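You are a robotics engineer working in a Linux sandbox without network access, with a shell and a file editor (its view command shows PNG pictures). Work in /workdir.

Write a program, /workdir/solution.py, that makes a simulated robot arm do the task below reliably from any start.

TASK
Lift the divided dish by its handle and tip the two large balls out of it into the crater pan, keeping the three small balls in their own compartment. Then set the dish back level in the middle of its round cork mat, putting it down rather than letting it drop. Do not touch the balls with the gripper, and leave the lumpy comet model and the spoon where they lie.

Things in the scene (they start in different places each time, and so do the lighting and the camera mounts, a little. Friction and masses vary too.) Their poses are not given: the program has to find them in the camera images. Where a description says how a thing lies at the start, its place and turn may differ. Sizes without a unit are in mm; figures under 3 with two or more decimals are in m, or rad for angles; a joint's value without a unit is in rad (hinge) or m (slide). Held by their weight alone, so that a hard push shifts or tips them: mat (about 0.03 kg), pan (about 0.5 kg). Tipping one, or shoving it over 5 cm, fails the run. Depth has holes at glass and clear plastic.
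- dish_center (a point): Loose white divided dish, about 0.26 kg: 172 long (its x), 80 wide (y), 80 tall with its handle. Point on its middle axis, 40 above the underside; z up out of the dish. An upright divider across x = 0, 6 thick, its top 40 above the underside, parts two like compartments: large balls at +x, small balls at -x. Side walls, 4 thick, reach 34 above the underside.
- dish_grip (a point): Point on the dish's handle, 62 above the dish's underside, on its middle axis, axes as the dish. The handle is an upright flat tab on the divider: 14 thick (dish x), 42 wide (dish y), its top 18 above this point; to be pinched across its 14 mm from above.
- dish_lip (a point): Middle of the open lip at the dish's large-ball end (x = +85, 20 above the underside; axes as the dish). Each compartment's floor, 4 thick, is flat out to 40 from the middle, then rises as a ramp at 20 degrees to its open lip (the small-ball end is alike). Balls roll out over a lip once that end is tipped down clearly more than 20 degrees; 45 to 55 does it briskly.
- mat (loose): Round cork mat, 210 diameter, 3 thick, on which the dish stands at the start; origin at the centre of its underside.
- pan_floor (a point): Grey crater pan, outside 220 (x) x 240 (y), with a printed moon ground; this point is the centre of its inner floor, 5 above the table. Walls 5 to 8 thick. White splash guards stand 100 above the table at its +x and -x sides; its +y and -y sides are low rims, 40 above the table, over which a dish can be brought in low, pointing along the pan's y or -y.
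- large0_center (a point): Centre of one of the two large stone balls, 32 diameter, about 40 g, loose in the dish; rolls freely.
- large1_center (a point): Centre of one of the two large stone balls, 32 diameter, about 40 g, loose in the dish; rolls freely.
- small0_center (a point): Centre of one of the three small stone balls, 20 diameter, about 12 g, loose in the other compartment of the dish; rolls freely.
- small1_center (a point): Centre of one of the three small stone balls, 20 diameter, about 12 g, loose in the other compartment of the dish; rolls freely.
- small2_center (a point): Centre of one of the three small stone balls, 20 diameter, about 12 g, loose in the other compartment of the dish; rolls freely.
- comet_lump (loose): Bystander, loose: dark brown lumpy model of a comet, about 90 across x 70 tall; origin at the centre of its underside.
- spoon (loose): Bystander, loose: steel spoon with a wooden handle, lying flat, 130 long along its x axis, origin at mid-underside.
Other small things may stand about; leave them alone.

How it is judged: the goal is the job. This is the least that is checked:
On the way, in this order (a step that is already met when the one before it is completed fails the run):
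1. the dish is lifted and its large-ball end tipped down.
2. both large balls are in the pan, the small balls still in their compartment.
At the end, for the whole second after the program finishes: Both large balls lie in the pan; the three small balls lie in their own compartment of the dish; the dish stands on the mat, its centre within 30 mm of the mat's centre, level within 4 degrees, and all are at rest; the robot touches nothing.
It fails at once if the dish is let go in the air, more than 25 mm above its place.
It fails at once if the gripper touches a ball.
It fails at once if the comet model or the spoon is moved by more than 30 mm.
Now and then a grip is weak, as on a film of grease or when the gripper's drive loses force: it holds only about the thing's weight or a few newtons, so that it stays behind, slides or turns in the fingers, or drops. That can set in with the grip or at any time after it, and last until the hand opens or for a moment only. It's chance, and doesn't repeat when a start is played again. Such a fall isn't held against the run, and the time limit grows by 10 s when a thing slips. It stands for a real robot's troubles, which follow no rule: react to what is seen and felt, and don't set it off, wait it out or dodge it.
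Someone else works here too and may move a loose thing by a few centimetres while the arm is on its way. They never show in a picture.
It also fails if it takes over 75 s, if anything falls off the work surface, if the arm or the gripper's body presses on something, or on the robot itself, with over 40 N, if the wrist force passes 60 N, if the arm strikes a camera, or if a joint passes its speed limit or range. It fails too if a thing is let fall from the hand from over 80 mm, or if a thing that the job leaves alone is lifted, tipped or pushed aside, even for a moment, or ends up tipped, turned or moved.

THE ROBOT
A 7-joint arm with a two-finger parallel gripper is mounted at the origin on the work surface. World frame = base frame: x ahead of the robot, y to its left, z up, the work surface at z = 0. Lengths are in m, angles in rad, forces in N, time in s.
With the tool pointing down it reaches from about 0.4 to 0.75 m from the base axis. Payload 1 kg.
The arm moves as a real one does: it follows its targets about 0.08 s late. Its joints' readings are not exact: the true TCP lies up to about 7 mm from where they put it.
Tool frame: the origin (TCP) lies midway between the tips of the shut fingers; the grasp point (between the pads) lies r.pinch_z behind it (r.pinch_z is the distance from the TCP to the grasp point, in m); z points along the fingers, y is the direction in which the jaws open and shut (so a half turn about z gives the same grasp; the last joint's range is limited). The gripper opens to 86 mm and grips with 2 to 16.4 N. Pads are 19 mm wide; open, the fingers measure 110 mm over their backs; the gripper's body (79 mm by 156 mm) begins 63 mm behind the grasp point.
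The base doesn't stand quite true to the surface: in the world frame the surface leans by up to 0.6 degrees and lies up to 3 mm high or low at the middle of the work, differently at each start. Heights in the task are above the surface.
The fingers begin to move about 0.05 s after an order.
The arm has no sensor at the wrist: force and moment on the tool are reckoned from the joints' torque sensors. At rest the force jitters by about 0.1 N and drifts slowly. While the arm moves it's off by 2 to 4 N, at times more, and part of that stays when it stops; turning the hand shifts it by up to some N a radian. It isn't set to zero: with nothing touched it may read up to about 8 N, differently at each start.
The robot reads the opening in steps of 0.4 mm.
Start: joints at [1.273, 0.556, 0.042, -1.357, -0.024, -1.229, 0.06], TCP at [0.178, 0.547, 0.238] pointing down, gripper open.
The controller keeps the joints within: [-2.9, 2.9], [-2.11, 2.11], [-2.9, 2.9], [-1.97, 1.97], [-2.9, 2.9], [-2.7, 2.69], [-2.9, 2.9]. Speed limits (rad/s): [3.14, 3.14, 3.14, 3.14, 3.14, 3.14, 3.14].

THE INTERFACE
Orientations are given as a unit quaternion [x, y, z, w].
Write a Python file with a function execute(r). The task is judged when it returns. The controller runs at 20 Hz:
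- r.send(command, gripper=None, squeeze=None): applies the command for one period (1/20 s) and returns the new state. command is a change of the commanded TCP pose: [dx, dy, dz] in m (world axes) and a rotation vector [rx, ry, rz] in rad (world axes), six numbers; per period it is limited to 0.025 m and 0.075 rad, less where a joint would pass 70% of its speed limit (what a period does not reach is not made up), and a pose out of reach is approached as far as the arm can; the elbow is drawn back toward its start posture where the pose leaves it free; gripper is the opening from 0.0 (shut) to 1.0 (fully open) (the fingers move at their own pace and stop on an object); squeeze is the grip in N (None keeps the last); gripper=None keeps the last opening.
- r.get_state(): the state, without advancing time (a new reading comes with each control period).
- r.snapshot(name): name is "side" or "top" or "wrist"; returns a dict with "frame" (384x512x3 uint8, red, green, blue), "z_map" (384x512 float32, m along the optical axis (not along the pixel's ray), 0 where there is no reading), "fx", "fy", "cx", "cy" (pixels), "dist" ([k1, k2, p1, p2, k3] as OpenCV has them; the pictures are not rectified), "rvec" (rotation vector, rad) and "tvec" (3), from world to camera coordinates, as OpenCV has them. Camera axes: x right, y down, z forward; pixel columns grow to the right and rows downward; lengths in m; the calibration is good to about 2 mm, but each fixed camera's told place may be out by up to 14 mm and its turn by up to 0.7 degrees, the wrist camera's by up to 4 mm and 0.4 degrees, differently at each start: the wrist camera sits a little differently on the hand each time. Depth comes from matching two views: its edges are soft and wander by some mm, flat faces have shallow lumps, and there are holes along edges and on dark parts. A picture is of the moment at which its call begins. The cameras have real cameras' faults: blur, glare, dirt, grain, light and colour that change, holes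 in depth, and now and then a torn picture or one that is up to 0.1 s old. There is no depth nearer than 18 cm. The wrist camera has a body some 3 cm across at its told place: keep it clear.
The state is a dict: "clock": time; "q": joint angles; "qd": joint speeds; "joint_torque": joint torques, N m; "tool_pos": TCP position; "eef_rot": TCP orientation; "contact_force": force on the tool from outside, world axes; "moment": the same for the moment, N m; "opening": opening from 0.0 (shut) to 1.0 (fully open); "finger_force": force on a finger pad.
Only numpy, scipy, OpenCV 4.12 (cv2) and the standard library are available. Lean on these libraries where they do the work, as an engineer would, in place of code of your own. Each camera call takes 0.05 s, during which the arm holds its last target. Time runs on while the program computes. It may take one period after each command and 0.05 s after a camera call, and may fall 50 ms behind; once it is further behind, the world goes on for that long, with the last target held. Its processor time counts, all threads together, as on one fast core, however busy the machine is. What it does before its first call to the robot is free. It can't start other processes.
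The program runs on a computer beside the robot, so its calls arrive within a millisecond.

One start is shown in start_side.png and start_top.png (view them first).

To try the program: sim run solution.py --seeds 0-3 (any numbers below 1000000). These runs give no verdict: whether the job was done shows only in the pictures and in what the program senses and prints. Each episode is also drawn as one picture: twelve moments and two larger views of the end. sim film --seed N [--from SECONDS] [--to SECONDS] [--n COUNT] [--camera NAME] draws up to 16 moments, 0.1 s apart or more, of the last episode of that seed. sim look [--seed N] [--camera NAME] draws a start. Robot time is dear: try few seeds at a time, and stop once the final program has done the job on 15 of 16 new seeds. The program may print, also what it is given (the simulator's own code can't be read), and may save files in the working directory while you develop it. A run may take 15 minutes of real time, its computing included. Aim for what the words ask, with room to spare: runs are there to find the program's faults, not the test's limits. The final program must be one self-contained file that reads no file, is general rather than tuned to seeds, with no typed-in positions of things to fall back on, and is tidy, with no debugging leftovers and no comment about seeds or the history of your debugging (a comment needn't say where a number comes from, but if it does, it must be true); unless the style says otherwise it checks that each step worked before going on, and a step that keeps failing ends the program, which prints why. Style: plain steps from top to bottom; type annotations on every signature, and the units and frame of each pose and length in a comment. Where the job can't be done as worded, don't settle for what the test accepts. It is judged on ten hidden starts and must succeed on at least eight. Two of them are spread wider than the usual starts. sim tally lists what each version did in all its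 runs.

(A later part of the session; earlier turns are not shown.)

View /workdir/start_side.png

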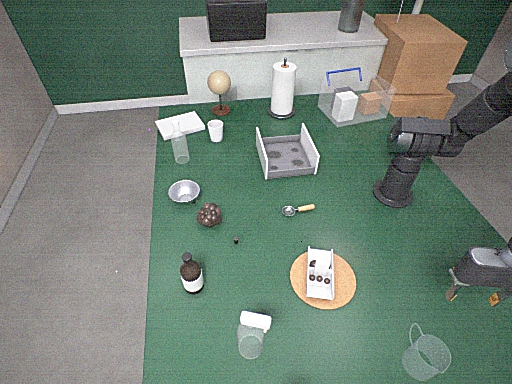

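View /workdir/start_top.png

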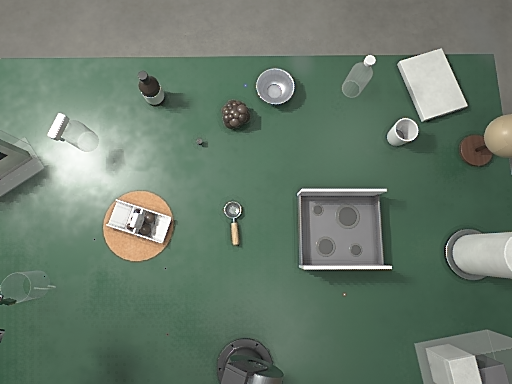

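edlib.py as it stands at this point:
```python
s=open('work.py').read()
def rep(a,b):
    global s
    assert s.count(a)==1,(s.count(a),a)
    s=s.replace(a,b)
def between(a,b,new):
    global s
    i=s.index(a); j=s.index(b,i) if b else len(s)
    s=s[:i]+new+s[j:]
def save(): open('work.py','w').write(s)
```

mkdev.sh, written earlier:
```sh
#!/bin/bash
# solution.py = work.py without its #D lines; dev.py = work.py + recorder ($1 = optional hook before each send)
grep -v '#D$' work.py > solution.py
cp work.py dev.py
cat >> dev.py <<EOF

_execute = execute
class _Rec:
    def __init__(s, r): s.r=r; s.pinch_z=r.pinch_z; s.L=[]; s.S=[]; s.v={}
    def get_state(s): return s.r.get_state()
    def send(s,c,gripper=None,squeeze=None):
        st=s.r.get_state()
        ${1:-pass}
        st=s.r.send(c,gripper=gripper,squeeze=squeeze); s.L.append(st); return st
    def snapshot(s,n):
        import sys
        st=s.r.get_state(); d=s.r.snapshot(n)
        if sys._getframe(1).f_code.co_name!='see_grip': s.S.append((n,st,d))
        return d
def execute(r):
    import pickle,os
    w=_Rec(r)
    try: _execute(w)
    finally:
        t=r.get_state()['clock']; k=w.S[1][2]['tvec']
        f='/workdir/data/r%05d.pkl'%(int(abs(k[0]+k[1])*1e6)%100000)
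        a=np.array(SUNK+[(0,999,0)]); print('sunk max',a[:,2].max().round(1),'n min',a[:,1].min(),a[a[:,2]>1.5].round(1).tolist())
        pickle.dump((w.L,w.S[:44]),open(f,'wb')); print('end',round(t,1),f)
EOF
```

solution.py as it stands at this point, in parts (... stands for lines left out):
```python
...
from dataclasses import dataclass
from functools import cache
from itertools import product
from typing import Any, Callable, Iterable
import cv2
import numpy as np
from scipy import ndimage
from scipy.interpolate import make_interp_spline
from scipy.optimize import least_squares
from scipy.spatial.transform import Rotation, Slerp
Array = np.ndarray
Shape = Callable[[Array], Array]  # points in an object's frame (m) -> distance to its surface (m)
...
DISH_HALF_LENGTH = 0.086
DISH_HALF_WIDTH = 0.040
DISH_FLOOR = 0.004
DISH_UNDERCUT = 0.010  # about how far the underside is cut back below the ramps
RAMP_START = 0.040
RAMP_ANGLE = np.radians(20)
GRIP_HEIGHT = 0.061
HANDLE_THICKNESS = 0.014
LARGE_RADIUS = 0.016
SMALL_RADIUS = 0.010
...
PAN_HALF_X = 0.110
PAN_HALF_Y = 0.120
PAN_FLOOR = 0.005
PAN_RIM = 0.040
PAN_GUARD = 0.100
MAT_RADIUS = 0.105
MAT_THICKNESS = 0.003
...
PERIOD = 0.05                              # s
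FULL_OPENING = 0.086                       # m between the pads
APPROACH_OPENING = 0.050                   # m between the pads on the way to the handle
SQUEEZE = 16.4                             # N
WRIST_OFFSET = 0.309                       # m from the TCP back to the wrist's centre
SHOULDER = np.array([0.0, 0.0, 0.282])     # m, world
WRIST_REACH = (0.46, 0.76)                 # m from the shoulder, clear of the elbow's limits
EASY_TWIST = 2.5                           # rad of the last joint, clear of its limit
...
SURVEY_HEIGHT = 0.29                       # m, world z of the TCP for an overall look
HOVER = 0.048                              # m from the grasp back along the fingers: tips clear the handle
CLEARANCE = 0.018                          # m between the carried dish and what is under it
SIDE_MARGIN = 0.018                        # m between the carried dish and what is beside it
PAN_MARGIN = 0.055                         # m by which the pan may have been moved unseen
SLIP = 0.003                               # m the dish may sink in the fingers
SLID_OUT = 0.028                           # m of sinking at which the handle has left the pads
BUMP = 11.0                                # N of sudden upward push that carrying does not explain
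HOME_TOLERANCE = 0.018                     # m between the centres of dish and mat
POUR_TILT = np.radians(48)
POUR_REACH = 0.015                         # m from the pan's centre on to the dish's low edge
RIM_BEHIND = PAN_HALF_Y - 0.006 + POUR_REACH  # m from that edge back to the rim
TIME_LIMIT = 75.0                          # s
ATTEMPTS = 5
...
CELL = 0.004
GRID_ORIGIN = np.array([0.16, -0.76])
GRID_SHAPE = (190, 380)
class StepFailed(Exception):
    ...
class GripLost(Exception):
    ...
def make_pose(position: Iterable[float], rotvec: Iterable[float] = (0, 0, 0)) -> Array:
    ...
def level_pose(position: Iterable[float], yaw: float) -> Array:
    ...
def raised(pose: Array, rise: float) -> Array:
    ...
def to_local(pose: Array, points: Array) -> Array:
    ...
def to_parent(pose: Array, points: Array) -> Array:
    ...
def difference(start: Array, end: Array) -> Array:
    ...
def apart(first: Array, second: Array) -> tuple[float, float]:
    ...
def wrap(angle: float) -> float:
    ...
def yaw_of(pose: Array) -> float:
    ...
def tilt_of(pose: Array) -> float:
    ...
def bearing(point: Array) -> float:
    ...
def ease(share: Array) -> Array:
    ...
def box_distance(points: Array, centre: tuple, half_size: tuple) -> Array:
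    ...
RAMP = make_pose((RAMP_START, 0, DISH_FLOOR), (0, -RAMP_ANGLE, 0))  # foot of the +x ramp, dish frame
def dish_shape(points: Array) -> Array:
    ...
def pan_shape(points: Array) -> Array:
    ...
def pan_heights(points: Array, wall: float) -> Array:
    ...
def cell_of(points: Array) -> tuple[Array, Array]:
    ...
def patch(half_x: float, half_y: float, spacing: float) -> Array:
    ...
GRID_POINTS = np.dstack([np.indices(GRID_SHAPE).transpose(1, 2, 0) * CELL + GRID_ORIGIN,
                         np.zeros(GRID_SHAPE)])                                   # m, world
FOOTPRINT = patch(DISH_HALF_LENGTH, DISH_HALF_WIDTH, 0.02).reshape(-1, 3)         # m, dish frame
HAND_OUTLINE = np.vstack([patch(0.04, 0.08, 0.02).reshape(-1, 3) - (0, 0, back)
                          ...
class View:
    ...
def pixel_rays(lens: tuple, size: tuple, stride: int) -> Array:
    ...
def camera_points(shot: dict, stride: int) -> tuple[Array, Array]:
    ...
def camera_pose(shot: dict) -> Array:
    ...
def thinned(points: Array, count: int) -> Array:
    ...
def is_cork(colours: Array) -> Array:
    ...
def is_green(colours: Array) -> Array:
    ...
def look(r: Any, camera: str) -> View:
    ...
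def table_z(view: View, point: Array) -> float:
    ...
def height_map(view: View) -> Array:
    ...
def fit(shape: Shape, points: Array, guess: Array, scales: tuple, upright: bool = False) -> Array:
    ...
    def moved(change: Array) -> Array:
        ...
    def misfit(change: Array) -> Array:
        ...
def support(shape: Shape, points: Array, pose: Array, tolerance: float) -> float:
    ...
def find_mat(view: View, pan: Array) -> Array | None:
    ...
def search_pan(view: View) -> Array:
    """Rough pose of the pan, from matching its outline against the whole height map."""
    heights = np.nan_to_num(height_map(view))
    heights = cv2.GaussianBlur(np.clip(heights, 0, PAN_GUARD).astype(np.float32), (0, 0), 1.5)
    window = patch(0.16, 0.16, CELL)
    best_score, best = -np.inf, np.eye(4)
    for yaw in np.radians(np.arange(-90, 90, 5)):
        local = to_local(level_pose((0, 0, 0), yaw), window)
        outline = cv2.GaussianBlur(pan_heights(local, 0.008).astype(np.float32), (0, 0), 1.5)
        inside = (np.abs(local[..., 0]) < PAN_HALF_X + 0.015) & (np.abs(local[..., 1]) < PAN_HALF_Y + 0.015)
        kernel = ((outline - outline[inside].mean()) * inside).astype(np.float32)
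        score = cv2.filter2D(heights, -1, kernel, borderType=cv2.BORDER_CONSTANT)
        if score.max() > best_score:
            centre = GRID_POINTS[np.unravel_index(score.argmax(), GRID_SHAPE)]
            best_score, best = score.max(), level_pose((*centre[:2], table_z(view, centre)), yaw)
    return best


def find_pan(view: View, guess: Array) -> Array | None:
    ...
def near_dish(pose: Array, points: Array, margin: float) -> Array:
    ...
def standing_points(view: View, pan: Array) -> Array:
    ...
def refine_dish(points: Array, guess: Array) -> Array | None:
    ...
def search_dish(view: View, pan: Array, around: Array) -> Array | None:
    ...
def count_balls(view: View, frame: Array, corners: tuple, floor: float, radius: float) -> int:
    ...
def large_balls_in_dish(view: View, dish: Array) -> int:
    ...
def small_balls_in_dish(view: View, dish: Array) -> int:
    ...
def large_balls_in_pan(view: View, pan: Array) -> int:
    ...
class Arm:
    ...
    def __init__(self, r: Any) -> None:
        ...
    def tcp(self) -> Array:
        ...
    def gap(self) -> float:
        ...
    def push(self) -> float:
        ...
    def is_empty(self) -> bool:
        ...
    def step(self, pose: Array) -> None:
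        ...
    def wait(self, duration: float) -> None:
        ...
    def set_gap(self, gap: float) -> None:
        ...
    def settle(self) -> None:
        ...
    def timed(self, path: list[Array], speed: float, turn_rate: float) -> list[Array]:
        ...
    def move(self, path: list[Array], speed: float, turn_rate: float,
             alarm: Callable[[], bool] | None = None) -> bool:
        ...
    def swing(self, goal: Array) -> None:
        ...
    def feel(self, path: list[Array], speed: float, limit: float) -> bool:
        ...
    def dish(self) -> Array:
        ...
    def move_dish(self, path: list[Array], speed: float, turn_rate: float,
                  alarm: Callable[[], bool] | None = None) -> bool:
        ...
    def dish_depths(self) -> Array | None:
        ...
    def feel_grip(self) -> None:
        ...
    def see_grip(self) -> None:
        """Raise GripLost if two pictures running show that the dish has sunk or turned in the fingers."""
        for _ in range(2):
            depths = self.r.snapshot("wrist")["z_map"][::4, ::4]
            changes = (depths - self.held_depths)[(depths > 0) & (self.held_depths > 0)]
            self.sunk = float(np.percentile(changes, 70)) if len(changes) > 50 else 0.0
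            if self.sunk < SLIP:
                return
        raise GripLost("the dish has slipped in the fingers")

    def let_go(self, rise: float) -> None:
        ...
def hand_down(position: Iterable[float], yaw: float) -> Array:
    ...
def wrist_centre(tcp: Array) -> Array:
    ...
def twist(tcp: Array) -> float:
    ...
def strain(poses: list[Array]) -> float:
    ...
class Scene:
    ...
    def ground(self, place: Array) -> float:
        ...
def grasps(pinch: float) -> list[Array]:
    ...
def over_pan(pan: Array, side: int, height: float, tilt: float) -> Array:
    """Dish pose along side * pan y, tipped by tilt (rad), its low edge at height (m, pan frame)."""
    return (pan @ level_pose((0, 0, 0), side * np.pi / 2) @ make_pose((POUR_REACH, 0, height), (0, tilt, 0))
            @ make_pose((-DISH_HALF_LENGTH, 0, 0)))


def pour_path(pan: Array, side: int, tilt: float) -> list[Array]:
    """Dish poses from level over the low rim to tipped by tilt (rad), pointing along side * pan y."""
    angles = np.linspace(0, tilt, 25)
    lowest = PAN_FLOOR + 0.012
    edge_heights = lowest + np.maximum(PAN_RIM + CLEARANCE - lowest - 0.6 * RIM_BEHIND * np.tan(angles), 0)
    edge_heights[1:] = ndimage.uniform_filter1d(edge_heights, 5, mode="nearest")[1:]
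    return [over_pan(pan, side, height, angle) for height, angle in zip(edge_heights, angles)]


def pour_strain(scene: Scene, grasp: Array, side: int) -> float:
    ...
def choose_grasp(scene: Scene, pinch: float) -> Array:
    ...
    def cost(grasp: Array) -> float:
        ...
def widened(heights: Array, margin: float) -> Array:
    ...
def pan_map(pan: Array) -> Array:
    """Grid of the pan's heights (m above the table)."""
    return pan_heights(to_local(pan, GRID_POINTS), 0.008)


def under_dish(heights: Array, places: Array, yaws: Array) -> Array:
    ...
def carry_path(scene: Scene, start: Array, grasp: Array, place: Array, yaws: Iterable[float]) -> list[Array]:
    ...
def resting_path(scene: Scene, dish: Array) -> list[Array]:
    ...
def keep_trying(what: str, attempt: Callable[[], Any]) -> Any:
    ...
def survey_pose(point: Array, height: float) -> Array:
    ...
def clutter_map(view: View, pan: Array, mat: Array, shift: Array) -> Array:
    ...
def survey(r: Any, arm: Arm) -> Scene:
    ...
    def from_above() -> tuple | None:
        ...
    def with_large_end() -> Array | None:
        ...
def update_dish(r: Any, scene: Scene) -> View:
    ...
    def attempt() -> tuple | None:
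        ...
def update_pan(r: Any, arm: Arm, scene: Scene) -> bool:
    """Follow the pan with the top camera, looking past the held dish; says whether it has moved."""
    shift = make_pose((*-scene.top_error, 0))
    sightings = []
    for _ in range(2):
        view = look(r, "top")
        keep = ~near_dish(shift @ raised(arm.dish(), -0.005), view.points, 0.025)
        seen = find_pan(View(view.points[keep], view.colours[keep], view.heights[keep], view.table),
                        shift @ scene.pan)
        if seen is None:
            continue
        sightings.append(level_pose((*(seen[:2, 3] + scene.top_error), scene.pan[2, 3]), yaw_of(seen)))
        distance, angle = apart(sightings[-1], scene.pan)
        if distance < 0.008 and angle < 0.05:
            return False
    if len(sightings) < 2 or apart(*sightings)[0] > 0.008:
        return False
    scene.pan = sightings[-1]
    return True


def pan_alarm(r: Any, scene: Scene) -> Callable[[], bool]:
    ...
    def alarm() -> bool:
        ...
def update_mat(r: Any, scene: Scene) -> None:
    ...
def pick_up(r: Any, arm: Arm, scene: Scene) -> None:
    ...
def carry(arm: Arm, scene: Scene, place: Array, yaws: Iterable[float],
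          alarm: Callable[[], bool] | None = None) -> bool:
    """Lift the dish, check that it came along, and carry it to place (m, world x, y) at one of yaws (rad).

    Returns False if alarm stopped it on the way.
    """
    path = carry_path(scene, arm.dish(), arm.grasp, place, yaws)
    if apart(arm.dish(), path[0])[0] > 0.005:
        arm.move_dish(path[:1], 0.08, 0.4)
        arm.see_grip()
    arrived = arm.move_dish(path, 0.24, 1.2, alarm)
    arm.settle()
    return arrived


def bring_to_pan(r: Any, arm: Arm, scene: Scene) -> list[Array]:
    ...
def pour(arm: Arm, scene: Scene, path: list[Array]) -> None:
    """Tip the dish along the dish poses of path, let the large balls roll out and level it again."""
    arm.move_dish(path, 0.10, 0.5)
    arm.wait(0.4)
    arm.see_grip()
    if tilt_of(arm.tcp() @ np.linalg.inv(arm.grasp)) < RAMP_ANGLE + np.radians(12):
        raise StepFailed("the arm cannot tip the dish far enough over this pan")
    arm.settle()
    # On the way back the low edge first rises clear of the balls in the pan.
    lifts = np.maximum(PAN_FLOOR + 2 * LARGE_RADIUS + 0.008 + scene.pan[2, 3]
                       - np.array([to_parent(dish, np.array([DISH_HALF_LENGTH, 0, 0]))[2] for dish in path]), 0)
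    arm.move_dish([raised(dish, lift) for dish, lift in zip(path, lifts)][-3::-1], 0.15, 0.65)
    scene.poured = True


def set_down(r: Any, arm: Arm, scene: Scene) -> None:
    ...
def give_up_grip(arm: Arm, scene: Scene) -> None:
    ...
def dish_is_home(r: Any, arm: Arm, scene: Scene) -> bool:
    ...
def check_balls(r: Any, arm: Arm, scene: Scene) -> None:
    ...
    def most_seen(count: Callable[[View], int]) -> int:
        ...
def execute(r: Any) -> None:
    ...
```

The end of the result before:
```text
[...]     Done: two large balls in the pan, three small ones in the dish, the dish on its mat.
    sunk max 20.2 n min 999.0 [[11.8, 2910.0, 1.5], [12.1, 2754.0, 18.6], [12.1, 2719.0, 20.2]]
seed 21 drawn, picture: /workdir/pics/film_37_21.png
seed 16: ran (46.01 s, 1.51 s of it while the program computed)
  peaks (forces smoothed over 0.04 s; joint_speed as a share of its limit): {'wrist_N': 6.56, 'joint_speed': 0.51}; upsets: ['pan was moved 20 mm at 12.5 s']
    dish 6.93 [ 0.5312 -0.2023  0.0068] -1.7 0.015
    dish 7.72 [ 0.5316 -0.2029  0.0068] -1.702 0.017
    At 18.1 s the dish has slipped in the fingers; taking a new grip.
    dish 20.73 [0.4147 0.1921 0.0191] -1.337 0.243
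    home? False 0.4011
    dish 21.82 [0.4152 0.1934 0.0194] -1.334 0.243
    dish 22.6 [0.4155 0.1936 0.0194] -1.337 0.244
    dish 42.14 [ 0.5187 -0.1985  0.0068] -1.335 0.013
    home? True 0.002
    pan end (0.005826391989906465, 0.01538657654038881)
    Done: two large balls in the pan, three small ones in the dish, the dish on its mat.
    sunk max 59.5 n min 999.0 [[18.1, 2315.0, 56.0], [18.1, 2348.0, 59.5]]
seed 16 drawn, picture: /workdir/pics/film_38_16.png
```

```bash
cd /workdir; cat > ed.py <<'E'
from edlib import *
rep("lowest = PAN_FLOOR + 0.012","lowest = PAN_FLOOR + CLEARANCE")
rep("arm.move_dish(path, 0.10, 0.5)\n    arm.wait(0.4)","arm.move_dish(path, 0.22, 0.9)\n    arm.see_grip()\n    arm.wait(0.3)\n    arm.see_grip()\n    arm.wait(0.3)")
rep("    arm.see_grip()\n    arm.wait(0.3)\n    arm.see_grip()\n    arm.wait(0.3)\n    arm.see_grip()\n","    for _ in range(2):\n        arm.wait(0.3)\n        arm.see_grip()\n")
save()
E
python3 ed.py; ./mkdev.sh; cat solution.py; awk 'length>115' solution.py
```

```text
"""Tip the two large balls from the divided dish into the pan and put the dish back on its mat.

Lengths are in m, angles in rad, forces in N and times in s. A pose is a 4x4 matrix that takes
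an object's own coordinates to the world frame, unless its comment names another frame.
The dish and the pan have their origins at the centres of their undersides.
"""
from dataclasses import dataclass
from functools import cache
from itertools import product
from typing import Any, Callable, Iterable

import cv2
import numpy as np
from scipy import ndimage
from scipy.interpolate import make_interp_spline
from scipy.optimize import least_squares
from scipy.spatial.transform import Rotation, Slerp

Array = np.ndarray
Shape = Callable[[Array], Array]  # points in an object's frame (m) -> distance to its surface (m)

# Dish (m, dish frame).
DISH_HALF_LENGTH = 0.086
DISH_HALF_WIDTH = 0.040
DISH_FLOOR = 0.004
DISH_UNDERCUT = 0.010  # about how far the underside is cut back below the ramps
RAMP_START = 0.040
RAMP_ANGLE = np.radians(20)
GRIP_HEIGHT = 0.061
HANDLE_THICKNESS = 0.014
LARGE_RADIUS = 0.016
SMALL_RADIUS = 0.010

# Pan (m, pan frame) and mat (m).
PAN_HALF_X = 0.110
PAN_HALF_Y = 0.120
PAN_FLOOR = 0.005
PAN_RIM = 0.040
PAN_GUARD = 0.100
MAT_RADIUS = 0.105
MAT_THICKNESS = 0.003

# Robot.
PERIOD = 0.05                              # s
FULL_OPENING = 0.086                       # m between the pads
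APPROACH_OPENING = 0.050                   # m between the pads on the way to the handle
SQUEEZE = 16.4                             # N
WRIST_OFFSET = 0.309                       # m from the TCP back to the wrist's centre
SHOULDER = np.array([0.0, 0.0, 0.282])     # m, world
WRIST_REACH = (0.46, 0.76)                 # m from the shoulder, clear of the elbow's limits
EASY_TWIST = 2.5                           # rad of the last joint, clear of its limit

# The job.
SURVEY_HEIGHT = 0.29                       # m, world z of the TCP for an overall look
HOVER = 0.048                              # m from the grasp back along the fingers: tips clear the handle
CLEARANCE = 0.018                          # m between the carried dish and what is under it
SIDE_MARGIN = 0.018                        # m between the carried dish and what is beside it
PAN_MARGIN = 0.055                         # m by which the pan may have been moved unseen
SLIP = 0.003                               # m the dish may sink in the fingers
SLID_OUT = 0.028                           # m of sinking at which the handle has left the pads
BUMP = 11.0                                # N of sudden upward push that carrying does not explain
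HOME_TOLERANCE = 0.018                     # m between the centres of dish and mat
POUR_TILT = np.radians(48)
POUR_REACH = 0.015                         # m from the pan's centre on to the dish's low edge
RIM_BEHIND = PAN_HALF_Y - 0.006 + POUR_REACH  # m from that edge back to the rim
TIME_LIMIT = 75.0                          # s
ATTEMPTS = 5

# Plan-view grid over the work area (m, world x and y).
CELL = 0.004
GRID_ORIGIN = np.array([0.16, -0.76])
GRID_SHAPE = (190, 380)


class StepFailed(Exception):
    """A step kept failing; the program ends."""


class GripLost(Exception):
    """The dish has moved in the fingers or left them."""


# ---------------------------------------------------------------- geometry

def make_pose(position: Iterable[float], rotvec: Iterable[float] = (0, 0, 0)) -> Array:
    """Pose from a position (m) and a rotation vector (rad), both in the parent frame."""
    pose = np.eye(4)
    pose[:3, :3] = cv2.Rodrigues(np.array(rotvec, float))[0]
    pose[:3, 3] = position
    return pose


def level_pose(position: Iterable[float], yaw: float) -> Array:
    """Upright pose at a position (m, world), turned by yaw (rad) about world z."""
    return make_pose(position, (0, 0, yaw))


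def raised(pose: Array, rise: float) -> Array:
    """The pose moved up by rise (m, world z)."""
    return make_pose((0, 0, rise)) @ pose


def to_local(pose: Array, points: Array) -> Array:
    """Points (m) from the pose's parent frame to its own."""
    return (points - pose[:3, 3]) @ pose[:3, :3]


def to_parent(pose: Array, points: Array) -> Array:
    """Points (m) from the pose's own frame to its parent's."""
    return points @ pose[:3, :3].T + pose[:3, 3]


def difference(start: Array, end: Array) -> Array:
    """Shift (m) and rotation vector (rad) from one pose to another, in their parent's axes."""
    turn = Rotation.from_matrix(end[:3, :3] @ start[:3, :3].T).as_rotvec()
    return np.r_[end[:3, 3] - start[:3, 3], turn]


def apart(first: Array, second: Array) -> tuple[float, float]:
    """Distance (m) and angle (rad) between two poses."""
    step = difference(first, second)
    return float(np.linalg.norm(step[:3])), float(np.linalg.norm(step[3:]))


def wrap(angle: float) -> float:
    """The angle (rad) brought into [-pi, pi)."""
    return (angle + np.pi) % (2 * np.pi) - np.pi


def yaw_of(pose: Array) -> float:
    """Heading (rad) of the pose's x axis about world z."""
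    return float(np.arctan2(pose[1, 0], pose[0, 0]))


def tilt_of(pose: Array) -> float:
    """Angle (rad) between the pose's z axis and world z."""
    return float(np.arccos(np.clip(pose[2, 2], -1, 1)))


def bearing(point: Array) -> float:
    """Direction (rad) of a world point as seen from the robot's base."""
    return float(np.arctan2(point[1], point[0]))


def ease(share: Array) -> Array:
    """Smooth rise from 0 to 1 as share goes from 0 to 1."""
    return 0.5 - 0.5 * np.cos(np.pi * np.clip(share, 0, 1))


def box_distance(points: Array, centre: tuple, half_size: tuple) -> Array:
    """Signed distance (m) from points to a box; all in m, in one frame."""
    beyond = np.abs(points - centre) - half_size
    return np.linalg.norm(np.maximum(beyond, 0), axis=1) + np.minimum(beyond.max(axis=1), 0)


RAMP = make_pose((RAMP_START, 0, DISH_FLOOR), (0, -RAMP_ANGLE, 0))  # foot of the +x ramp, dish frame


def dish_shape(points: Array) -> Array:
    """Signed distance (m) from points (m, dish frame) to the dish, taken as solid below its floor."""
    folded = np.c_[np.abs(points[:, :2]), points[:, 2]]
    return np.minimum.reduce([
        box_distance(folded, (0, 0.038, 0.017), (DISH_HALF_LENGTH, 0.002, 0.017)),      # side walls
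        box_distance(folded, (0, 0, -0.016), (RAMP_START, 0.036, 0.020)),               # floor
        box_distance(to_local(RAMP, folded), (0.019, 0, -0.02), (0.029, 0.036, 0.02)),  # ramps
        box_distance(folded, (0, 0, 0.020), (0.003, 0.036, 0.020)),                     # divider
        box_distance(folded, (0, 0, 0.060), (0.007, 0.021, 0.020)),                     # handle
    ])


def pan_shape(points: Array) -> Array:
    """Signed distance (m) from points (m, pan frame) to the pan."""
    folded = np.c_[np.abs(points[:, :2]), points[:, 2]]
    return np.minimum.reduce([
        box_distance(folded, (0, 0, -PAN_FLOOR), (PAN_HALF_X, PAN_HALF_Y, 2 * PAN_FLOOR)),
        box_distance(folded, (PAN_HALF_X - 0.004, 0, 0), (0.004, PAN_HALF_Y, PAN_GUARD)),
        box_distance(folded, (0, PAN_HALF_Y - 0.003, 0), (PAN_HALF_X, 0.003, PAN_RIM)),
    ])


def pan_heights(points: Array, wall: float) -> Array:
    """Height (m) of the pan over points (m, pan frame), with its walls drawn wall (m) thick."""
    x, y = np.abs(points[..., 0]), np.abs(points[..., 1])
    heights = np.where(x > PAN_HALF_X - wall, PAN_GUARD, np.where(y > PAN_HALF_Y - wall, PAN_RIM, PAN_FLOOR))
    return heights * ((x <= PAN_HALF_X) & (y <= PAN_HALF_Y))


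def cell_of(points: Array) -> tuple[Array, Array]:
    """Grid row and column of points (m, world); those outside fall on the border."""
    index = np.rint((points[..., :2] - GRID_ORIGIN) / CELL).astype(int)
    return np.clip(index[..., 0], 0, GRID_SHAPE[0] - 1), np.clip(index[..., 1], 0, GRID_SHAPE[1] - 1)


def patch(half_x: float, half_y: float, spacing: float) -> Array:
    """Rows and columns of points (m) that cover a rectangle about the origin at z = 0."""
    axes = [np.linspace(-half, half, int(round(2 * half / spacing)) + 1) for half in (half_x, half_y)]
    return np.stack(np.meshgrid(*axes, [0.0], indexing="ij"), axis=-1)[:, :, 0]


GRID_POINTS = np.dstack([np.indices(GRID_SHAPE).transpose(1, 2, 0) * CELL + GRID_ORIGIN,
                         np.zeros(GRID_SHAPE)])                                   # m, world
FOOTPRINT = patch(DISH_HALF_LENGTH, DISH_HALF_WIDTH, 0.02).reshape(-1, 3)         # m, dish frame
HAND_OUTLINE = np.vstack([patch(0.04, 0.08, 0.02).reshape(-1, 3) - (0, 0, back)
                          for back in np.linspace(0.075, 0.35, 12)])              # m, tool frame


# ---------------------------------------------------------------- seeing

@dataclass
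class View:
    """The pixels of one picture that have depth."""
    points: Array    # m, world
    colours: Array   # red, green, blue
    heights: Array   # m above the table
    table: Array     # the table's plane: world z = table @ (x, y, 1)


@cache
def pixel_rays(lens: tuple, size: tuple, stride: int) -> Array:
    """Ray (camera frame, z = 1) through every stride-th pixel; lens is fx, fy, cx, cy, distortion."""
    matrix = np.array([[lens[0], 0, lens[2]], [0, lens[1], lens[3]], [0, 0, 1]])
    rows, columns = np.mgrid[:size[0]:stride, :size[1]:stride]
    pixels = np.dstack([columns, rows]).reshape(-1, 1, 2).astype(float)
    flat = cv2.undistortPoints(pixels, matrix, np.array(lens[4:])).reshape(-1, 2)
    return np.c_[flat, np.ones(len(flat))]


def camera_points(shot: dict, stride: int) -> tuple[Array, Array]:
    """Points (m, camera frame) and colours of the pixels that have depth."""
    lens = (shot["fx"], shot["fy"], shot["cx"], shot["cy"], *shot["dist"])
    depth = shot["z_map"][::stride, ::stride].ravel()
    colours = cv2.blur(shot["frame"], (3, 3))[::stride, ::stride].reshape(-1, 3)
    seen = depth > 0
    return pixel_rays(lens, shot["z_map"].shape, stride)[seen] * depth[seen, None], colours[seen].astype(float)


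def camera_pose(shot: dict) -> Array:
    """The camera's pose as told with the picture."""
    return np.linalg.inv(make_pose(shot["tvec"], shot["rvec"]))


def thinned(points: Array, count: int) -> Array:
    """At most count of the points, spread through the list."""
    return points[np.linspace(0, len(points) - 1, min(count, len(points))).astype(int)]


def is_cork(colours: Array) -> Array:
    """Which colours are the orange of cork."""
    red, green, blue = (colours / (colours.sum(axis=1, keepdims=True) + 1)).T
    return (red - green > -0.003) & (red - blue > 0.045)


def is_green(colours: Array) -> Array:
    """Which colours are the green of the table."""
    red, green, blue = colours.T
    return (green > 1.1 * red) & (green > 0.95 * blue)


def look(r: Any, camera: str) -> View:
    """Take a picture of the work area and find the table in it."""
    shot = r.snapshot(camera)
    points, colours = camera_points(shot, 2 if camera == "wrist" else 1)
    points = to_parent(camera_pose(shot), points)
    within = (points[:, :2] > GRID_ORIGIN) & (points[:, :2] < GRID_POINTS[-1, -1, :2])
    keep = within.all(axis=1) & (points[:, 2] > -0.05)
    points, colours = points[keep], colours[keep]
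    bare = (points[:, 2] < 0.035) & ~is_cork(colours)
    if np.sum(bare & is_green(colours)) > 0.1 * bare.sum():
        bare &= is_green(colours)
    low = thinned(points[bare], 1500)
    table = np.zeros(3)
    if len(low) > 100:
        plan = np.c_[low[:, :2], np.ones(len(low))]
        table = least_squares(lambda plane: plan @ plane - low[:, 2], [0, 0, np.percentile(low[:, 2], 30)],
                              jac=lambda plane: plan.copy(), loss="cauchy", f_scale=0.002).x
    return View(points, colours, points[:, 2] - points[:, :2] @ table[:2] - table[2], table)


def table_z(view: View, point: Array) -> float:
    """World z (m) of the table under a point (m, world)."""
    return float(view.table @ (point[0], point[1], 1))


def height_map(view: View) -> Array:
    """Greatest height (m above the table) seen in each grid cell; NaN where nothing was seen."""
    heights = np.full(GRID_SHAPE, -np.inf)
    np.maximum.at(heights, cell_of(view.points), view.heights)
    return np.where(np.isfinite(heights), heights, np.nan)


def fit(shape: Shape, points: Array, guess: Array, scales: tuple, upright: bool = False) -> Array:
    """Move the pose guess until the shape lies on the points (m, in the pose's parent frame).

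    Points much farther from the shape than the current one of scales (m) have little say.
    An upright thing only slides and turns on the table.
    """
    axes = np.diag([1, 1, 1, 10, 10, 10])[[0, 1, 5] if upright else slice(None)]  # 1 mm weighs as 0.01 rad

    def moved(change: Array) -> Array:
        return guess @ make_pose(*np.split(change @ axes, 2))

    def misfit(change: Array) -> Array:
        return np.r_[shape(to_local(moved(change), points)), 0.3 * change]  # what is left open stays as guessed

    change = np.zeros(len(axes))
    for scale in scales:
        change = least_squares(misfit, change, loss="cauchy", f_scale=scale, x_scale=0.01,
                               max_nfev=12, ftol=1e-3).x
    return moved(change)


def support(shape: Shape, points: Array, pose: Array, tolerance: float) -> float:
    """Share of the points (m, parent frame) within tolerance (m) of the shape at this pose."""
    return float(np.mean(np.abs(shape(to_local(pose, points))) < tolerance)) if len(points) else 0.0


def find_mat(view: View, pan: Array) -> Array | None:
    """Centre of the mat's top (m, world): where a disc covers most cork and least bare table.

    Where glare has washed the colour out, the mat's thickness tells it from the table.
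    """
    beside_pan = (np.abs(to_local(pan, view.points)[:, :2]) > (PAN_HALF_X, PAN_HALF_Y)).any(axis=1)
    flat = (np.abs(view.heights) < 0.009) & beside_pan
    washed_out = view.colours.min(axis=1) > 220
    cork = flat & (is_cork(view.colours) | washed_out & (np.abs(view.heights - MAT_THICKNESS) < 0.0015))
    bare = flat & ~cork & (is_green(view.colours) | washed_out & (view.heights < MAT_THICKNESS))
    votes, voters = np.zeros((2, *GRID_SHAPE), np.float32)
    np.add.at(votes, cell_of(view.points), 1.0 * cork - bare)
    np.add.at(voters, cell_of(view.points), 1)
    votes /= np.maximum(voters, 1)
    radii = np.linalg.norm(patch(0.12, 0.12, CELL), axis=-1)
    disc = np.clip((MAT_RADIUS - radii) / CELL + 0.5, 0, 1).astype(np.float32)
    score = cv2.filter2D(votes, -1, disc, borderType=cv2.BORDER_CONSTANT)
    if score.max() < 0.1 * disc.sum():
        return None
    centre = GRID_POINTS[np.unravel_index(score.argmax(), GRID_SHAPE)][:2]
    on_mat = cork & (np.linalg.norm(view.points[:, :2] - centre, axis=1) < MAT_RADIUS)
    return np.r_[centre, table_z(view, centre) + np.median(view.heights[on_mat])]


def search_pan(view: View) -> Array:
    """Rough pose of the pan, from matching its outline against the whole height map."""
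< truncated lines 343-736 >
...cost = (end_cost + np.linalg.norm(np.diff(places, axis=0), axis=1).sum() + 6 * below.max()
                    + 4 * below.mean() + 1.5 * under_dish(shunned, places, headings).mean()
                    + 30 * np.mean(np.maximum(0.42 - radii, 0) + np.maximum(radii - 0.72, 0)))
            if cost < best_cost:
                best_cost, best = cost, (places, headings, below)
    places, headings, below = best
    rise = ndimage.uniform_filter1d(ndimage.maximum_filter1d(below, 11), 9, mode="nearest") + CLEARANCE + 0.004
    return [level_pose((*spot, scene.table @ (*spot, 1) + height), heading)
            for spot, heading, height in zip(places, headings, rise)]


def resting_path(scene: Scene, dish: Array) -> list[Array]:
    """Dish poses from the pose dish to the nearest place where it can stand without spilling.

    That is a free piece of table, or the pan, with the large-ball end on its floor and the other on the rim.
    """
    yaw = yaw_of(dish)
    heights = np.maximum(scene.clutter, pan_map(scene.pan))
    places = dish[:2, 3] + patch(0.2, 0.2, 0.01).reshape(-1, 3)[:, :2]
    places = places[np.argsort(np.linalg.norm(places - dish[:2, 3], axis=1))]
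    free = under_dish(widened(heights, 0.012), places, np.full(len(places), yaw)) == 0
    free &= (np.linalg.norm(places, axis=1) > 0.38) & (np.linalg.norm(places, axis=1) < 0.73)
    rests = [level_pose((*place, scene.ground(place)), yaw) for place in places[free][:1]]
    rests += [over_pan(scene.pan, side, PAN_FLOOR - DISH_UNDERCUT, RAMP_ANGLE) for side in (1, -1)]
    rest = min(rests, key=lambda pose: apart(dish, pose)[0] + 0.2 * abs(wrap(yaw_of(pose) - yaw)))
    if tilt_of(dish) > 0.1 and tilt_of(rest) > 0.1:
        return [raised(rest, 0.018), rest]
    way = np.linspace(dish[:2, 3], rest[:2, 3], 12)
    below = under_dish(heights, way, yaw + np.linspace(0, wrap(yaw_of(rest) - yaw), 12)).max()
    z = max(dish[2, 3], scene.ground(rest[:2, 3]) + below + 0.010)
    return [level_pose((*dish[:2, 3], z), yaw), level_pose((*rest[:2, 3], z), yaw_of(rest)),
            raised(rest, 0.015), rest]


# ---------------------------------------------------------------- steps

def keep_trying(what: str, attempt: Callable[[], Any]) -> Any:
    """The first result of attempt that is not None; a spoilt picture is thus simply taken again."""
    for _ in range(4):
        result = attempt()
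        if result is not None:
            return result
    raise StepFailed(f"could not find {what}")


def survey_pose(point: Array, height: float) -> Array:
    """TCP pose at height (m, world z) from which the wrist camera looks down on a point (m, world)."""
    radius = np.clip(np.hypot(*point[:2]), 0.40, 0.67)
    return hand_down((radius * np.cos(bearing(point)), radius * np.sin(bearing(point)), height), bearing(point))


def clutter_map(view: View, pan: Array, mat: Array, shift: Array) -> Array:
    """Grid of heights (m) of what the view shows besides the pan and the mat, moved by shift (m, world x, y)."""
    heights = height_map(view)
    unseen = ndimage.binary_opening(np.isnan(heights), np.ones((8, 8)))  # may be glass: taken as tall
    heights = np.where(unseen, PAN_GUARD, np.nan_to_num(heights))
    heights[heights > 0.3] = 0                                           # the arm itself
    standing = cv2.blur(heights, (3, 3)) > 0.0065
    local = np.abs(to_local(pan, GRID_POINTS))
    standing &= (local[..., 0] > PAN_HALF_X + 0.016) | (local[..., 1] > PAN_HALF_Y + 0.016)
    standing &= np.linalg.norm(GRID_POINTS[..., :2] - mat[:2], axis=-1) > MAT_RADIUS + 0.012
    return ndimage.shift(np.where(standing, heights, 0.0), shift / CELL, order=0)


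def survey(r: Any, arm: Arm) -> Scene:
    """Find pan and mat with the top camera, then measure them and the dish with the wrist camera."""
    def from_above() -> tuple | None:
        view = look(r, "top")
        pan = find_pan(view, search_pan(view))
        mat = None if pan is None else find_mat(view, pan)
        return None if mat is None else (view, pan, mat)

    top, top_pan, top_mat = keep_trying("the pan and the mat from above", from_above)
    arm.move([raised(arm.target, 0.04)], 0.3, 1.0)
    arm.swing(survey_pose(top_pan[:3, 3], SURVEY_HEIGHT + 0.03))
    pan = keep_trying("the pan from close by", lambda: find_pan(look(r, "wrist"), top_pan))
    arm.swing(survey_pose(top_mat, SURVEY_HEIGHT))
    mat = keep_trying("the mat from close by", lambda: find_mat(look(r, "wrist"), pan))

    # The top camera's error shows on the pan, unless someone has moved that meanwhile.
    pan_now = find_pan(look(r, "top"), top_pan)
    pan_moved = pan_now is not None and apart(pan_now, top_pan)[0] > 0.008
    top_error = (mat - top_mat if pan_moved else pan[:3, 3] - top_pan[:3, 3])[:2]

    # The table's plane, through its height at the pan and under the mat.
    line = mat[:2] - pan[:2, 3]
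    slope = (mat[2] - MAT_THICKNESS - pan[2, 3]) * line / (line @ line)
    scene = Scene(pan, mat, level_pose(mat, 0), top_error, clutter_map(top, top_pan, top_mat, top_error),
                  np.r_[slope, pan[2, 3] - slope @ pan[:2, 3]])

    def with_large_end() -> Array | None:
        view = look(r, "wrist")
        dish = search_dish(view, scene.pan, mat)
        if dish is None:
            return None
        ends = [dish, dish @ level_pose((0, 0, 0), np.pi)]
        counts = [large_balls_in_dish(view, end) for end in ends]
        return ends[int(np.argmax(counts))] if counts[0] != counts[1] else None

    scene.dish = keep_trying("the dish and its large balls", with_large_end)
    return scene


def update_dish(r: Any, scene: Scene) -> View:
    """Measure the dish anew with the wrist camera; returns the view that showed it."""
    def attempt() -> tuple | None:
        view = look(r, "wrist")
        dish = search_dish(view, scene.pan, scene.dish[:3, 3])
        return None if dish is None else (view, dish)

    view, dish = keep_trying("the dish", attempt)
    same_way = dish[:2, 0] @ scene.dish[:2, 0] > 0
    scene.dish = dish if same_way else dish @ level_pose((0, 0, 0), np.pi)
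    return view


def update_pan(r: Any, arm: Arm, scene: Scene) -> bool:
    """Follow the pan with the top camera, looking past the held dish; says whether it has moved."""
    shift = make_pose((*-scene.top_error, 0))
    sightings = []
    for _ in range(2):
        view = look(r, "top")
        keep = ~near_dish(shift @ raised(arm.dish(), -0.005), view.points, 0.025)
        seen = find_pan(View(view.points[keep], view.colours[keep], view.heights[keep], view.table),
                        shift @ scene.pan)
        if seen is None:
            continue
        sightings.append(level_pose((*(seen[:2, 3] + scene.top_error), scene.pan[2, 3]), yaw_of(seen)))
        distance, angle = apart(sightings[-1], scene.pan)
        if distance < 0.008 and angle < 0.05:
            return False
    if len(sightings) < 2 or apart(*sightings)[0] > 0.008:
        return False
    scene.pan = sightings[-1]
    return True


def pan_alarm(r: Any, scene: Scene) -> Callable[[], bool]:
    """A quick test, by the top camera, of whether the pan's walls have left the places they are in now."""
    shot = r.snapshot("top")
    points = to_parent(camera_pose(shot), camera_points(shot, 1)[0]) + (*scene.top_error, 0)
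    local = to_local(scene.pan, points)
    walls = np.zeros(shot["z_map"].shape, bool)
    walls[shot["z_map"] > 0] = (np.abs(local[:, :2]) < (PAN_HALF_X + 0.005, PAN_HALF_Y + 0.005)).all(axis=1) \
        & (local[:, 2] > 0.033) & (local[:, 2] < PAN_GUARD + 0.02)

    def alarm() -> bool:
        changes = (r.snapshot("top")["z_map"] - shot["z_map"])[walls]
        unhidden = changes[changes > -0.02]
        return len(unhidden) > 100 and np.mean(unhidden > 0.02) > 0.4

    return alarm


def update_mat(r: Any, scene: Scene) -> None:
    """Measure the mat anew with the wrist camera; where too little of it shows, the last measurement stands."""
    mat = find_mat(look(r, "wrist"), scene.pan)
    if mat is not None:
        scene.mat = mat


def pick_up(r: Any, arm: Arm, scene: Scene) -> None:
    """Pinch the handle, looking again at each stage in case the dish has been moved."""
    arm.grasp = choose_grasp(scene, r.pinch_z)
    hover = arm.grasp @ make_pose((0, 0, -HOVER))  # dish frame
    arm.set_gap(APPROACH_OPENING)
    arm.swing(raised(scene.dish @ hover, 0.03))
    for _ in range(8):
        update_dish(r, scene)
        distance, angle = apart(arm.target, scene.dish @ hover)
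        if distance > 0.006 or angle > 0.04:
            arm.swing(scene.dish @ hover)
            continue
        blocked = arm.feel([scene.dish @ arm.grasp], 0.09, 10.0)
        if not blocked and arm.dish_depths() is not None:
            arm.set_gap(0.0)
            arm.wait(0.7)
            if abs(arm.gap() - HANDLE_THICKNESS) < 0.004:
                arm.held_depths = arm.dish_depths()
            if arm.held_depths is not None:
                return
        arm.let_go(0.02)
        arm.settle()
    raise StepFailed("could not get hold of the handle")


def carry(arm: Arm, scene: Scene, place: Array, yaws: Iterable[float],
          alarm: Callable[[], bool] | None = None) -> bool:
    """Lift the dish, check that it came along, and carry it to place (m, world x, y) at one of yaws (rad).

    Returns False if alarm stopped it on the way.
    """
    path = carry_path(scene, arm.dish(), arm.grasp, place, yaws)
    if apart(arm.dish(), path[0])[0] > 0.005:
        arm.move_dish(path[:1], 0.08, 0.4)
        arm.see_grip()
    arrived = arm.move_dish(path, 0.24, 1.2, alarm)
    arm.settle()
    return arrived


def bring_to_pan(r: Any, arm: Arm, scene: Scene) -> list[Array]:
    """Carry the dish in over a low rim, following the pan if it is moved; returns the dish poses for pouring."""
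    update_pan(r, arm, scene)
    side = min((1, -1), key=lambda way: pour_strain(scene, arm.grasp, way))
    for _ in range(ATTEMPTS):
        path = pour_path(scene.pan, side, POUR_TILT)
        arrived = carry(arm, scene, path[0][:2, 3], [yaw_of(path[0])], pan_alarm(r, scene))
        pan_moved = update_pan(r, arm, scene)
        if arrived and not pan_moved:
            return path
    raise StepFailed("the pan does not stay in its place")


def pour(arm: Arm, scene: Scene, path: list[Array]) -> None:
    """Tip the dish along the dish poses of path, let the large balls roll out and level it again."""
    arm.move_dish(path, 0.22, 0.9)
    for _ in range(2):
        arm.wait(0.3)
        arm.see_grip()
    if tilt_of(arm.tcp() @ np.linalg.inv(arm.grasp)) < RAMP_ANGLE + np.radians(12):
        raise StepFailed("the arm cannot tip the dish far enough over this pan")
    arm.settle()
    # On the way back the low edge first rises clear of the balls in the pan.
    lifts = np.maximum(PAN_FLOOR + 2 * LARGE_RADIUS + 0.008 + scene.pan[2, 3]
                       - np.array([to_parent(dish, np.array([DISH_HALF_LENGTH, 0, 0]))[2] for dish in path]), 0)
    arm.move_dish([raised(dish, lift) for dish, lift in zip(path, lifts)][-3::-1], 0.15, 0.65)
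    scene.poured = True


def set_down(r: Any, arm: Arm, scene: Scene) -> None:
    """Carry the dish to the middle of the mat, lower it until the mat bears it and let go."""
    carry(arm, scene, scene.mat[:2], yaw_of(arm.dish()) + np.radians([0, -35, 35, -70, 70]))
    update_mat(r, scene)
    home = level_pose(scene.mat, yaw_of(arm.dish()))
    arm.move_dish([raised(home, arm.dish()[2, 3] - home[2, 3]), raised(home, 0.006)], 0.09, 0.4)
    arm.wait(0.2)
    touched = arm.feel([raised(home, -0.004) @ arm.grasp], 0.015, 4.5)
    scene.dish = arm.dish()
    arm.let_go(0.14)


def give_up_grip(arm: Arm, scene: Scene) -> None:
    """After a slip: stand the dish down close by if it still hangs in the fingers, let go and back off."""
    arm.held_depths = None
    grasp = arm.grasp @ make_pose((0, 0, -np.clip(arm.sunk, 0, SLID_OUT)))  # as the fingers hold it now
    dish = arm.target @ np.linalg.inv(grasp)
    landed = tilt_of(dish) < 0.1 and dish[2, 3] < scene.ground(dish[:2, 3]) + 0.004
    if not (arm.is_empty() or arm.sunk > SLID_OUT or landed):
        *way, rest = resting_path(scene, dish)
        if not arm.feel([pose @ grasp for pose in way], 0.15, 8.0):
            arm.feel([raised(rest, -0.003) @ grasp], 0.03, 4.5)
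    place = arm.dish()[:2, 3]
    scene.dish = level_pose((*place, scene.ground(place)), yaw_of(arm.dish()))
    arm.let_go(0.05)
    arm.swing(raised(scene.dish @ arm.grasp, 0.18))


def dish_is_home(r: Any, arm: Arm, scene: Scene) -> bool:
    """Look at the released dish: is it rid of the large balls and level in the middle of the mat?"""
    arm.settle()
    view = update_dish(r, scene)
    scene.poured = large_balls_in_dish(view, scene.dish) == 0
    if np.linalg.norm(scene.dish[:2, 3] - scene.mat[:2]) < MAT_RADIUS:
        update_mat(r, scene)
    off_centre = np.linalg.norm(scene.dish[:2, 3] - scene.mat[:2])
    return scene.poured and off_centre < HOME_TOLERANCE and tilt_of(scene.dish) < np.radians(3.5)


def check_balls(r: Any, arm: Arm, scene: Scene) -> None:
    """Count the balls in the dish and in the pan, each from straight above."""
    def most_seen(count: Callable[[View], int]) -> int:
        return max(count(look(r, "wrist")) for _ in range(2))

    over_small = to_parent(scene.dish, np.array([-0.05, 0, 0]))
    arm.swing(hand_down((*over_small[:2], arm.target[2, 3]), yaw_of(arm.target)))
    small = most_seen(lambda view: small_balls_in_dish(view, scene.dish))
    arm.swing(survey_pose(scene.pan[:3, 3], SURVEY_HEIGHT + 0.03))
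    pan = keep_trying("the pan", lambda: find_pan(look(r, "wrist"), scene.pan))
    large = most_seen(lambda view: large_balls_in_pan(view, pan))
    if (small, large) != (3, 2):
        raise StepFailed(f"{small} of 3 small balls seen in the dish, {large} of 2 large ones in the pan")


def execute(r: Any) -> None:
    """Do the job, and print how it ended."""
    try:
        arm = Arm(r)
        scene = survey(r, arm)
        for _ in range(ATTEMPTS):
            try:
                pick_up(r, arm, scene)
                if not scene.poured:
                    pour(arm, scene, bring_to_pan(r, arm, scene))
                set_down(r, arm, scene)
            except GripLost as trouble:
                print(f"At {r.get_state()['clock']:.1f} s {trouble}; taking a new grip.")
                give_up_grip(arm, scene)
            if dish_is_home(r, arm, scene):
                break
        else:
            raise StepFailed(f"the dish is not emptied and back on its mat after {ATTEMPTS} tries")
        if r.get_state()["clock"] > TIME_LIMIT - 9:
            print("Done: the dish is on its mat without the large balls; no time left to count the balls.")
            return
        check_balls(r, arm, scene)
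        print("Done: two large balls in the pan, three small ones in the dish, the dish on its mat.")
    except StepFailed as failure:
        print(f"Stopped: {failure}.")
```

```bash
cd /workdir; cat > ed.py <<'E'
from edlib import *
rep('''    touched = arm.feel([raised(home, -0.004) @ arm.grasp], 0.015, 4.5)
    print("touch", touched, (difference(home @ arm.grasp, arm.tcp()) * 1000).round(1))#D
''','''    if not arm.feel([raised(home, -0.008) @ arm.grasp], 0.015, 4.5):
        raise GripLost("the mat was not felt through the handle")
''')
rep("    home = level_pose(scene.mat, yaw_of(arm.dish()))\n","    home = level_pose(scene.mat, yaw_of(arm.dish()))  # dish pose, world\n    # Briskly to 6 mm above the mat, then slowly until it pushes back with 4.5 N.\n")
rep("# about how far the underside is cut back below the ramps","# the underside is cut back by at least this at both ends")
rep("def pan_heights(points: Array, wall: float)","def pan_heights(points: Array)")
rep("(m, pan frame), with its walls drawn wall (m) thick.","(m, pan frame).")
rep("np.where(x > PAN_HALF_X - wall, PAN_GUARD, np.where(y > PAN_HALF_Y - wall, PAN_RIM, PAN_FLOOR))","np.select([x > PAN_HALF_X - PAN_WALL, y > PAN_HALF_Y - PAN_WALL], [PAN_GUARD, PAN_RIM], PAN_FLOOR)")
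rep("PAN_FLOOR = 0.005\n","PAN_WALL = 0.008\nPAN_FLOOR = 0.005\n")
rep("pan_heights(local, 0.008)","pan_heights(local)")
rep("pan_heights(to_local(pan, GRID_POINTS), 0.008)","pan_heights(to_local(pan, GRID_POINTS))")
rep('''    walls = np.zeros(shot["z_map"].shape, bool)
    walls[shot["z_map"] > 0] = (np.abs(local[:, :2]) < (PAN_HALF_X + 0.005, PAN_HALF_Y + 0.005)).all(axis=1) \\
        & (local[:, 2] > 0.033) & (local[:, 2] < PAN_GUARD + 0.02)
''','''    over = (np.abs(local[:, :2]) < (PAN_HALF_X + 0.005, PAN_HALF_Y + 0.005)).all(axis=1)
    walls = np.zeros(shot["z_map"].shape, bool)
    walls[shot["z_map"] > 0] = over & (local[:, 2] > 0.033) & (local[:, 2] < PAN_GUARD + 0.02)
''')
rep("    local = to_local(scene.pan, points)\n","    local = to_local(scene.pan, points)  # m, pan frame\n")
rep('''["z_map"])[walls]
''','''["z_map"])[walls]  # m; nearer means hidden by the arm
''')
rep('''    lifts = np.maximum(PAN_FLOOR + 2 * LARGE_RADIUS + 0.008 + scene.pan[2, 3]
                       - np.array([to_parent(dish, np.array([DISH_HALF_LENGTH, 0, 0]))[2] for dish in path]), 0)
''','''    edges = np.array([to_parent(dish, np.array([DISH_HALF_LENGTH, 0, 0]))[2] for dish in path])  # m, world z
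    lifts = np.maximum(scene.pan[2, 3] + PAN_FLOOR + 2 * LARGE_RADIUS + 0.008 - edges, 0)        # m
''')
rep("# as the fingers hold it now","# dish frame, after the slide")
rep("np.array([-0.05, 0, 0]))\n","np.array([-0.05, 0, 0]))  # m, world\n")
rep("> TIME_LIMIT - 9:","> TIME_LIMIT - COUNTING_TIME:")
rep("ATTEMPTS = 5\n","COUNTING_TIME = 9.0                        # s to allow for the last look at the balls\nATTEMPTS = 5\n")
rep("@ arm.grasp], 0.09, 10.0)\n","@ arm.grasp], 0.09, 10.0)  # m/s, N\n")
rep("    shift = make_pose((*-scene.top_error, 0))\n","    shift = make_pose((*-scene.top_error, 0))  # from world to where the top camera sees things\n")
rep("    line = mat[:2] - pan[:2, 3]\n","    line = mat[:2] - pan[:2, 3]  # m, world x and y\n")
rep("    lowest = PAN_FLOOR + CLEARANCE\n","    lowest = PAN_FLOOR + CLEARANCE  # m, pan frame: the low edge sinks to this as the far end lifts off the rim\n")
save()
E
python3 ed.py; ./mkdev.sh; grep -nE "DEBUG|SUNK|ALARM|print|seed" solution.py; awk 'length>116' solution.py; sim run solution.py --seeds 100-107 | grep -v drawn
```

```text
1025:    """Do the job, and print how it ended."""
1036:                print(f"At {r.get_state()['clock']:.1f} s {trouble}; taking a new grip.")
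1043:            print("Done: the dish is on its mat without the large balls; no time left to count the balls.")
1046:        print("Done: two large balls in the pan, three small ones in the dish, the dish on its mat.")
1048:        print(f"Stopped: {failure}.")
seed 100: ran (40.31 s, 0.96 s of it while the program computed)
  peaks (forces smoothed over 0.04 s; joint_speed as a share of its limit): {'wrist_N': 8.17, 'joint_speed': 0.38}
  printed:
    Stopped: 3 of 3 small balls seen in the dish, 1 of 2 large ones in the pan.
seed 101: ran (34.77 s, 0.97 s of it while the program computed)
  peaks (forces smoothed over 0.04 s; joint_speed as a share of its limit): {'wrist_N': 8.19, 'joint_speed': 0.34}
  printed:
    Done: two large balls in the pan, three small ones in the dish, the dish on its mat.
seed 102: ran (40.11 s, 1.01 s of it while the program computed)
  peaks (forces smoothed over 0.04 s; joint_speed as a share of its limit): {'wrist_N': 8.91, 'joint_speed': 0.4}; upsets: ['pan was moved 26 mm at 17.0 s']
  printed:
    Done: two large balls in the pan, three small ones in the dish, the dish on its mat.
seed 103: ran (36.94 s, 0.94 s of it while the program computed)
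  peaks (forces smoothed over 0.04 s; joint_speed as a share of its limit): {'wrist_N': 6.83, 'joint_speed': 0.31}; upsets: ['pan was moved 18 mm at 15.8 s']
  printed:
    Done: two large balls in the pan, three small ones in the dish, the dish on its mat.
seed 104: ran (36.48 s, 0.93 s of it while the program computed)
  peaks (forces smoothed over 0.04 s; joint_speed as a share of its limit): {'wrist_N': 8.48, 'joint_speed': 0.26}
  printed:
    Done: two large balls in the pan, three small ones in the dish, the dish on its mat.
seed 105: ran (50.38 s, 0.92 s of it while the program computed)
  peaks (forces smoothed over 0.04 s; joint_speed as a share of its limit): {'wrist_N': 8.5, 'joint_speed': 0.37}; upsets: ['pan was moved 29 mm at 25.2 s']
  printed:
    Done: two large balls in the pan, three small ones in the dish, the dish on its mat.
seed 106: ran (38.33 s, 0.93 s of it while the program computed)
  peaks (forces smoothed over 0.04 s; joint_speed as a share of its limit): {'wrist_N': 8.18, 'joint_speed': 0.37}
  printed:
    Done: two large balls in the pan, three small ones in the dish, the dish on its mat.
seed 107: ran (37.79 s, 0.94 s of it while the program computed)
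  peaks (forces smoothed over 0.04 s; joint_speed as a share of its limit): {'wrist_N': 7.61, 'joint_speed': 0.37}
  printed:
    Done: two large balls in the pan, three small ones in the dish, the dish on its mat.
8 run
```

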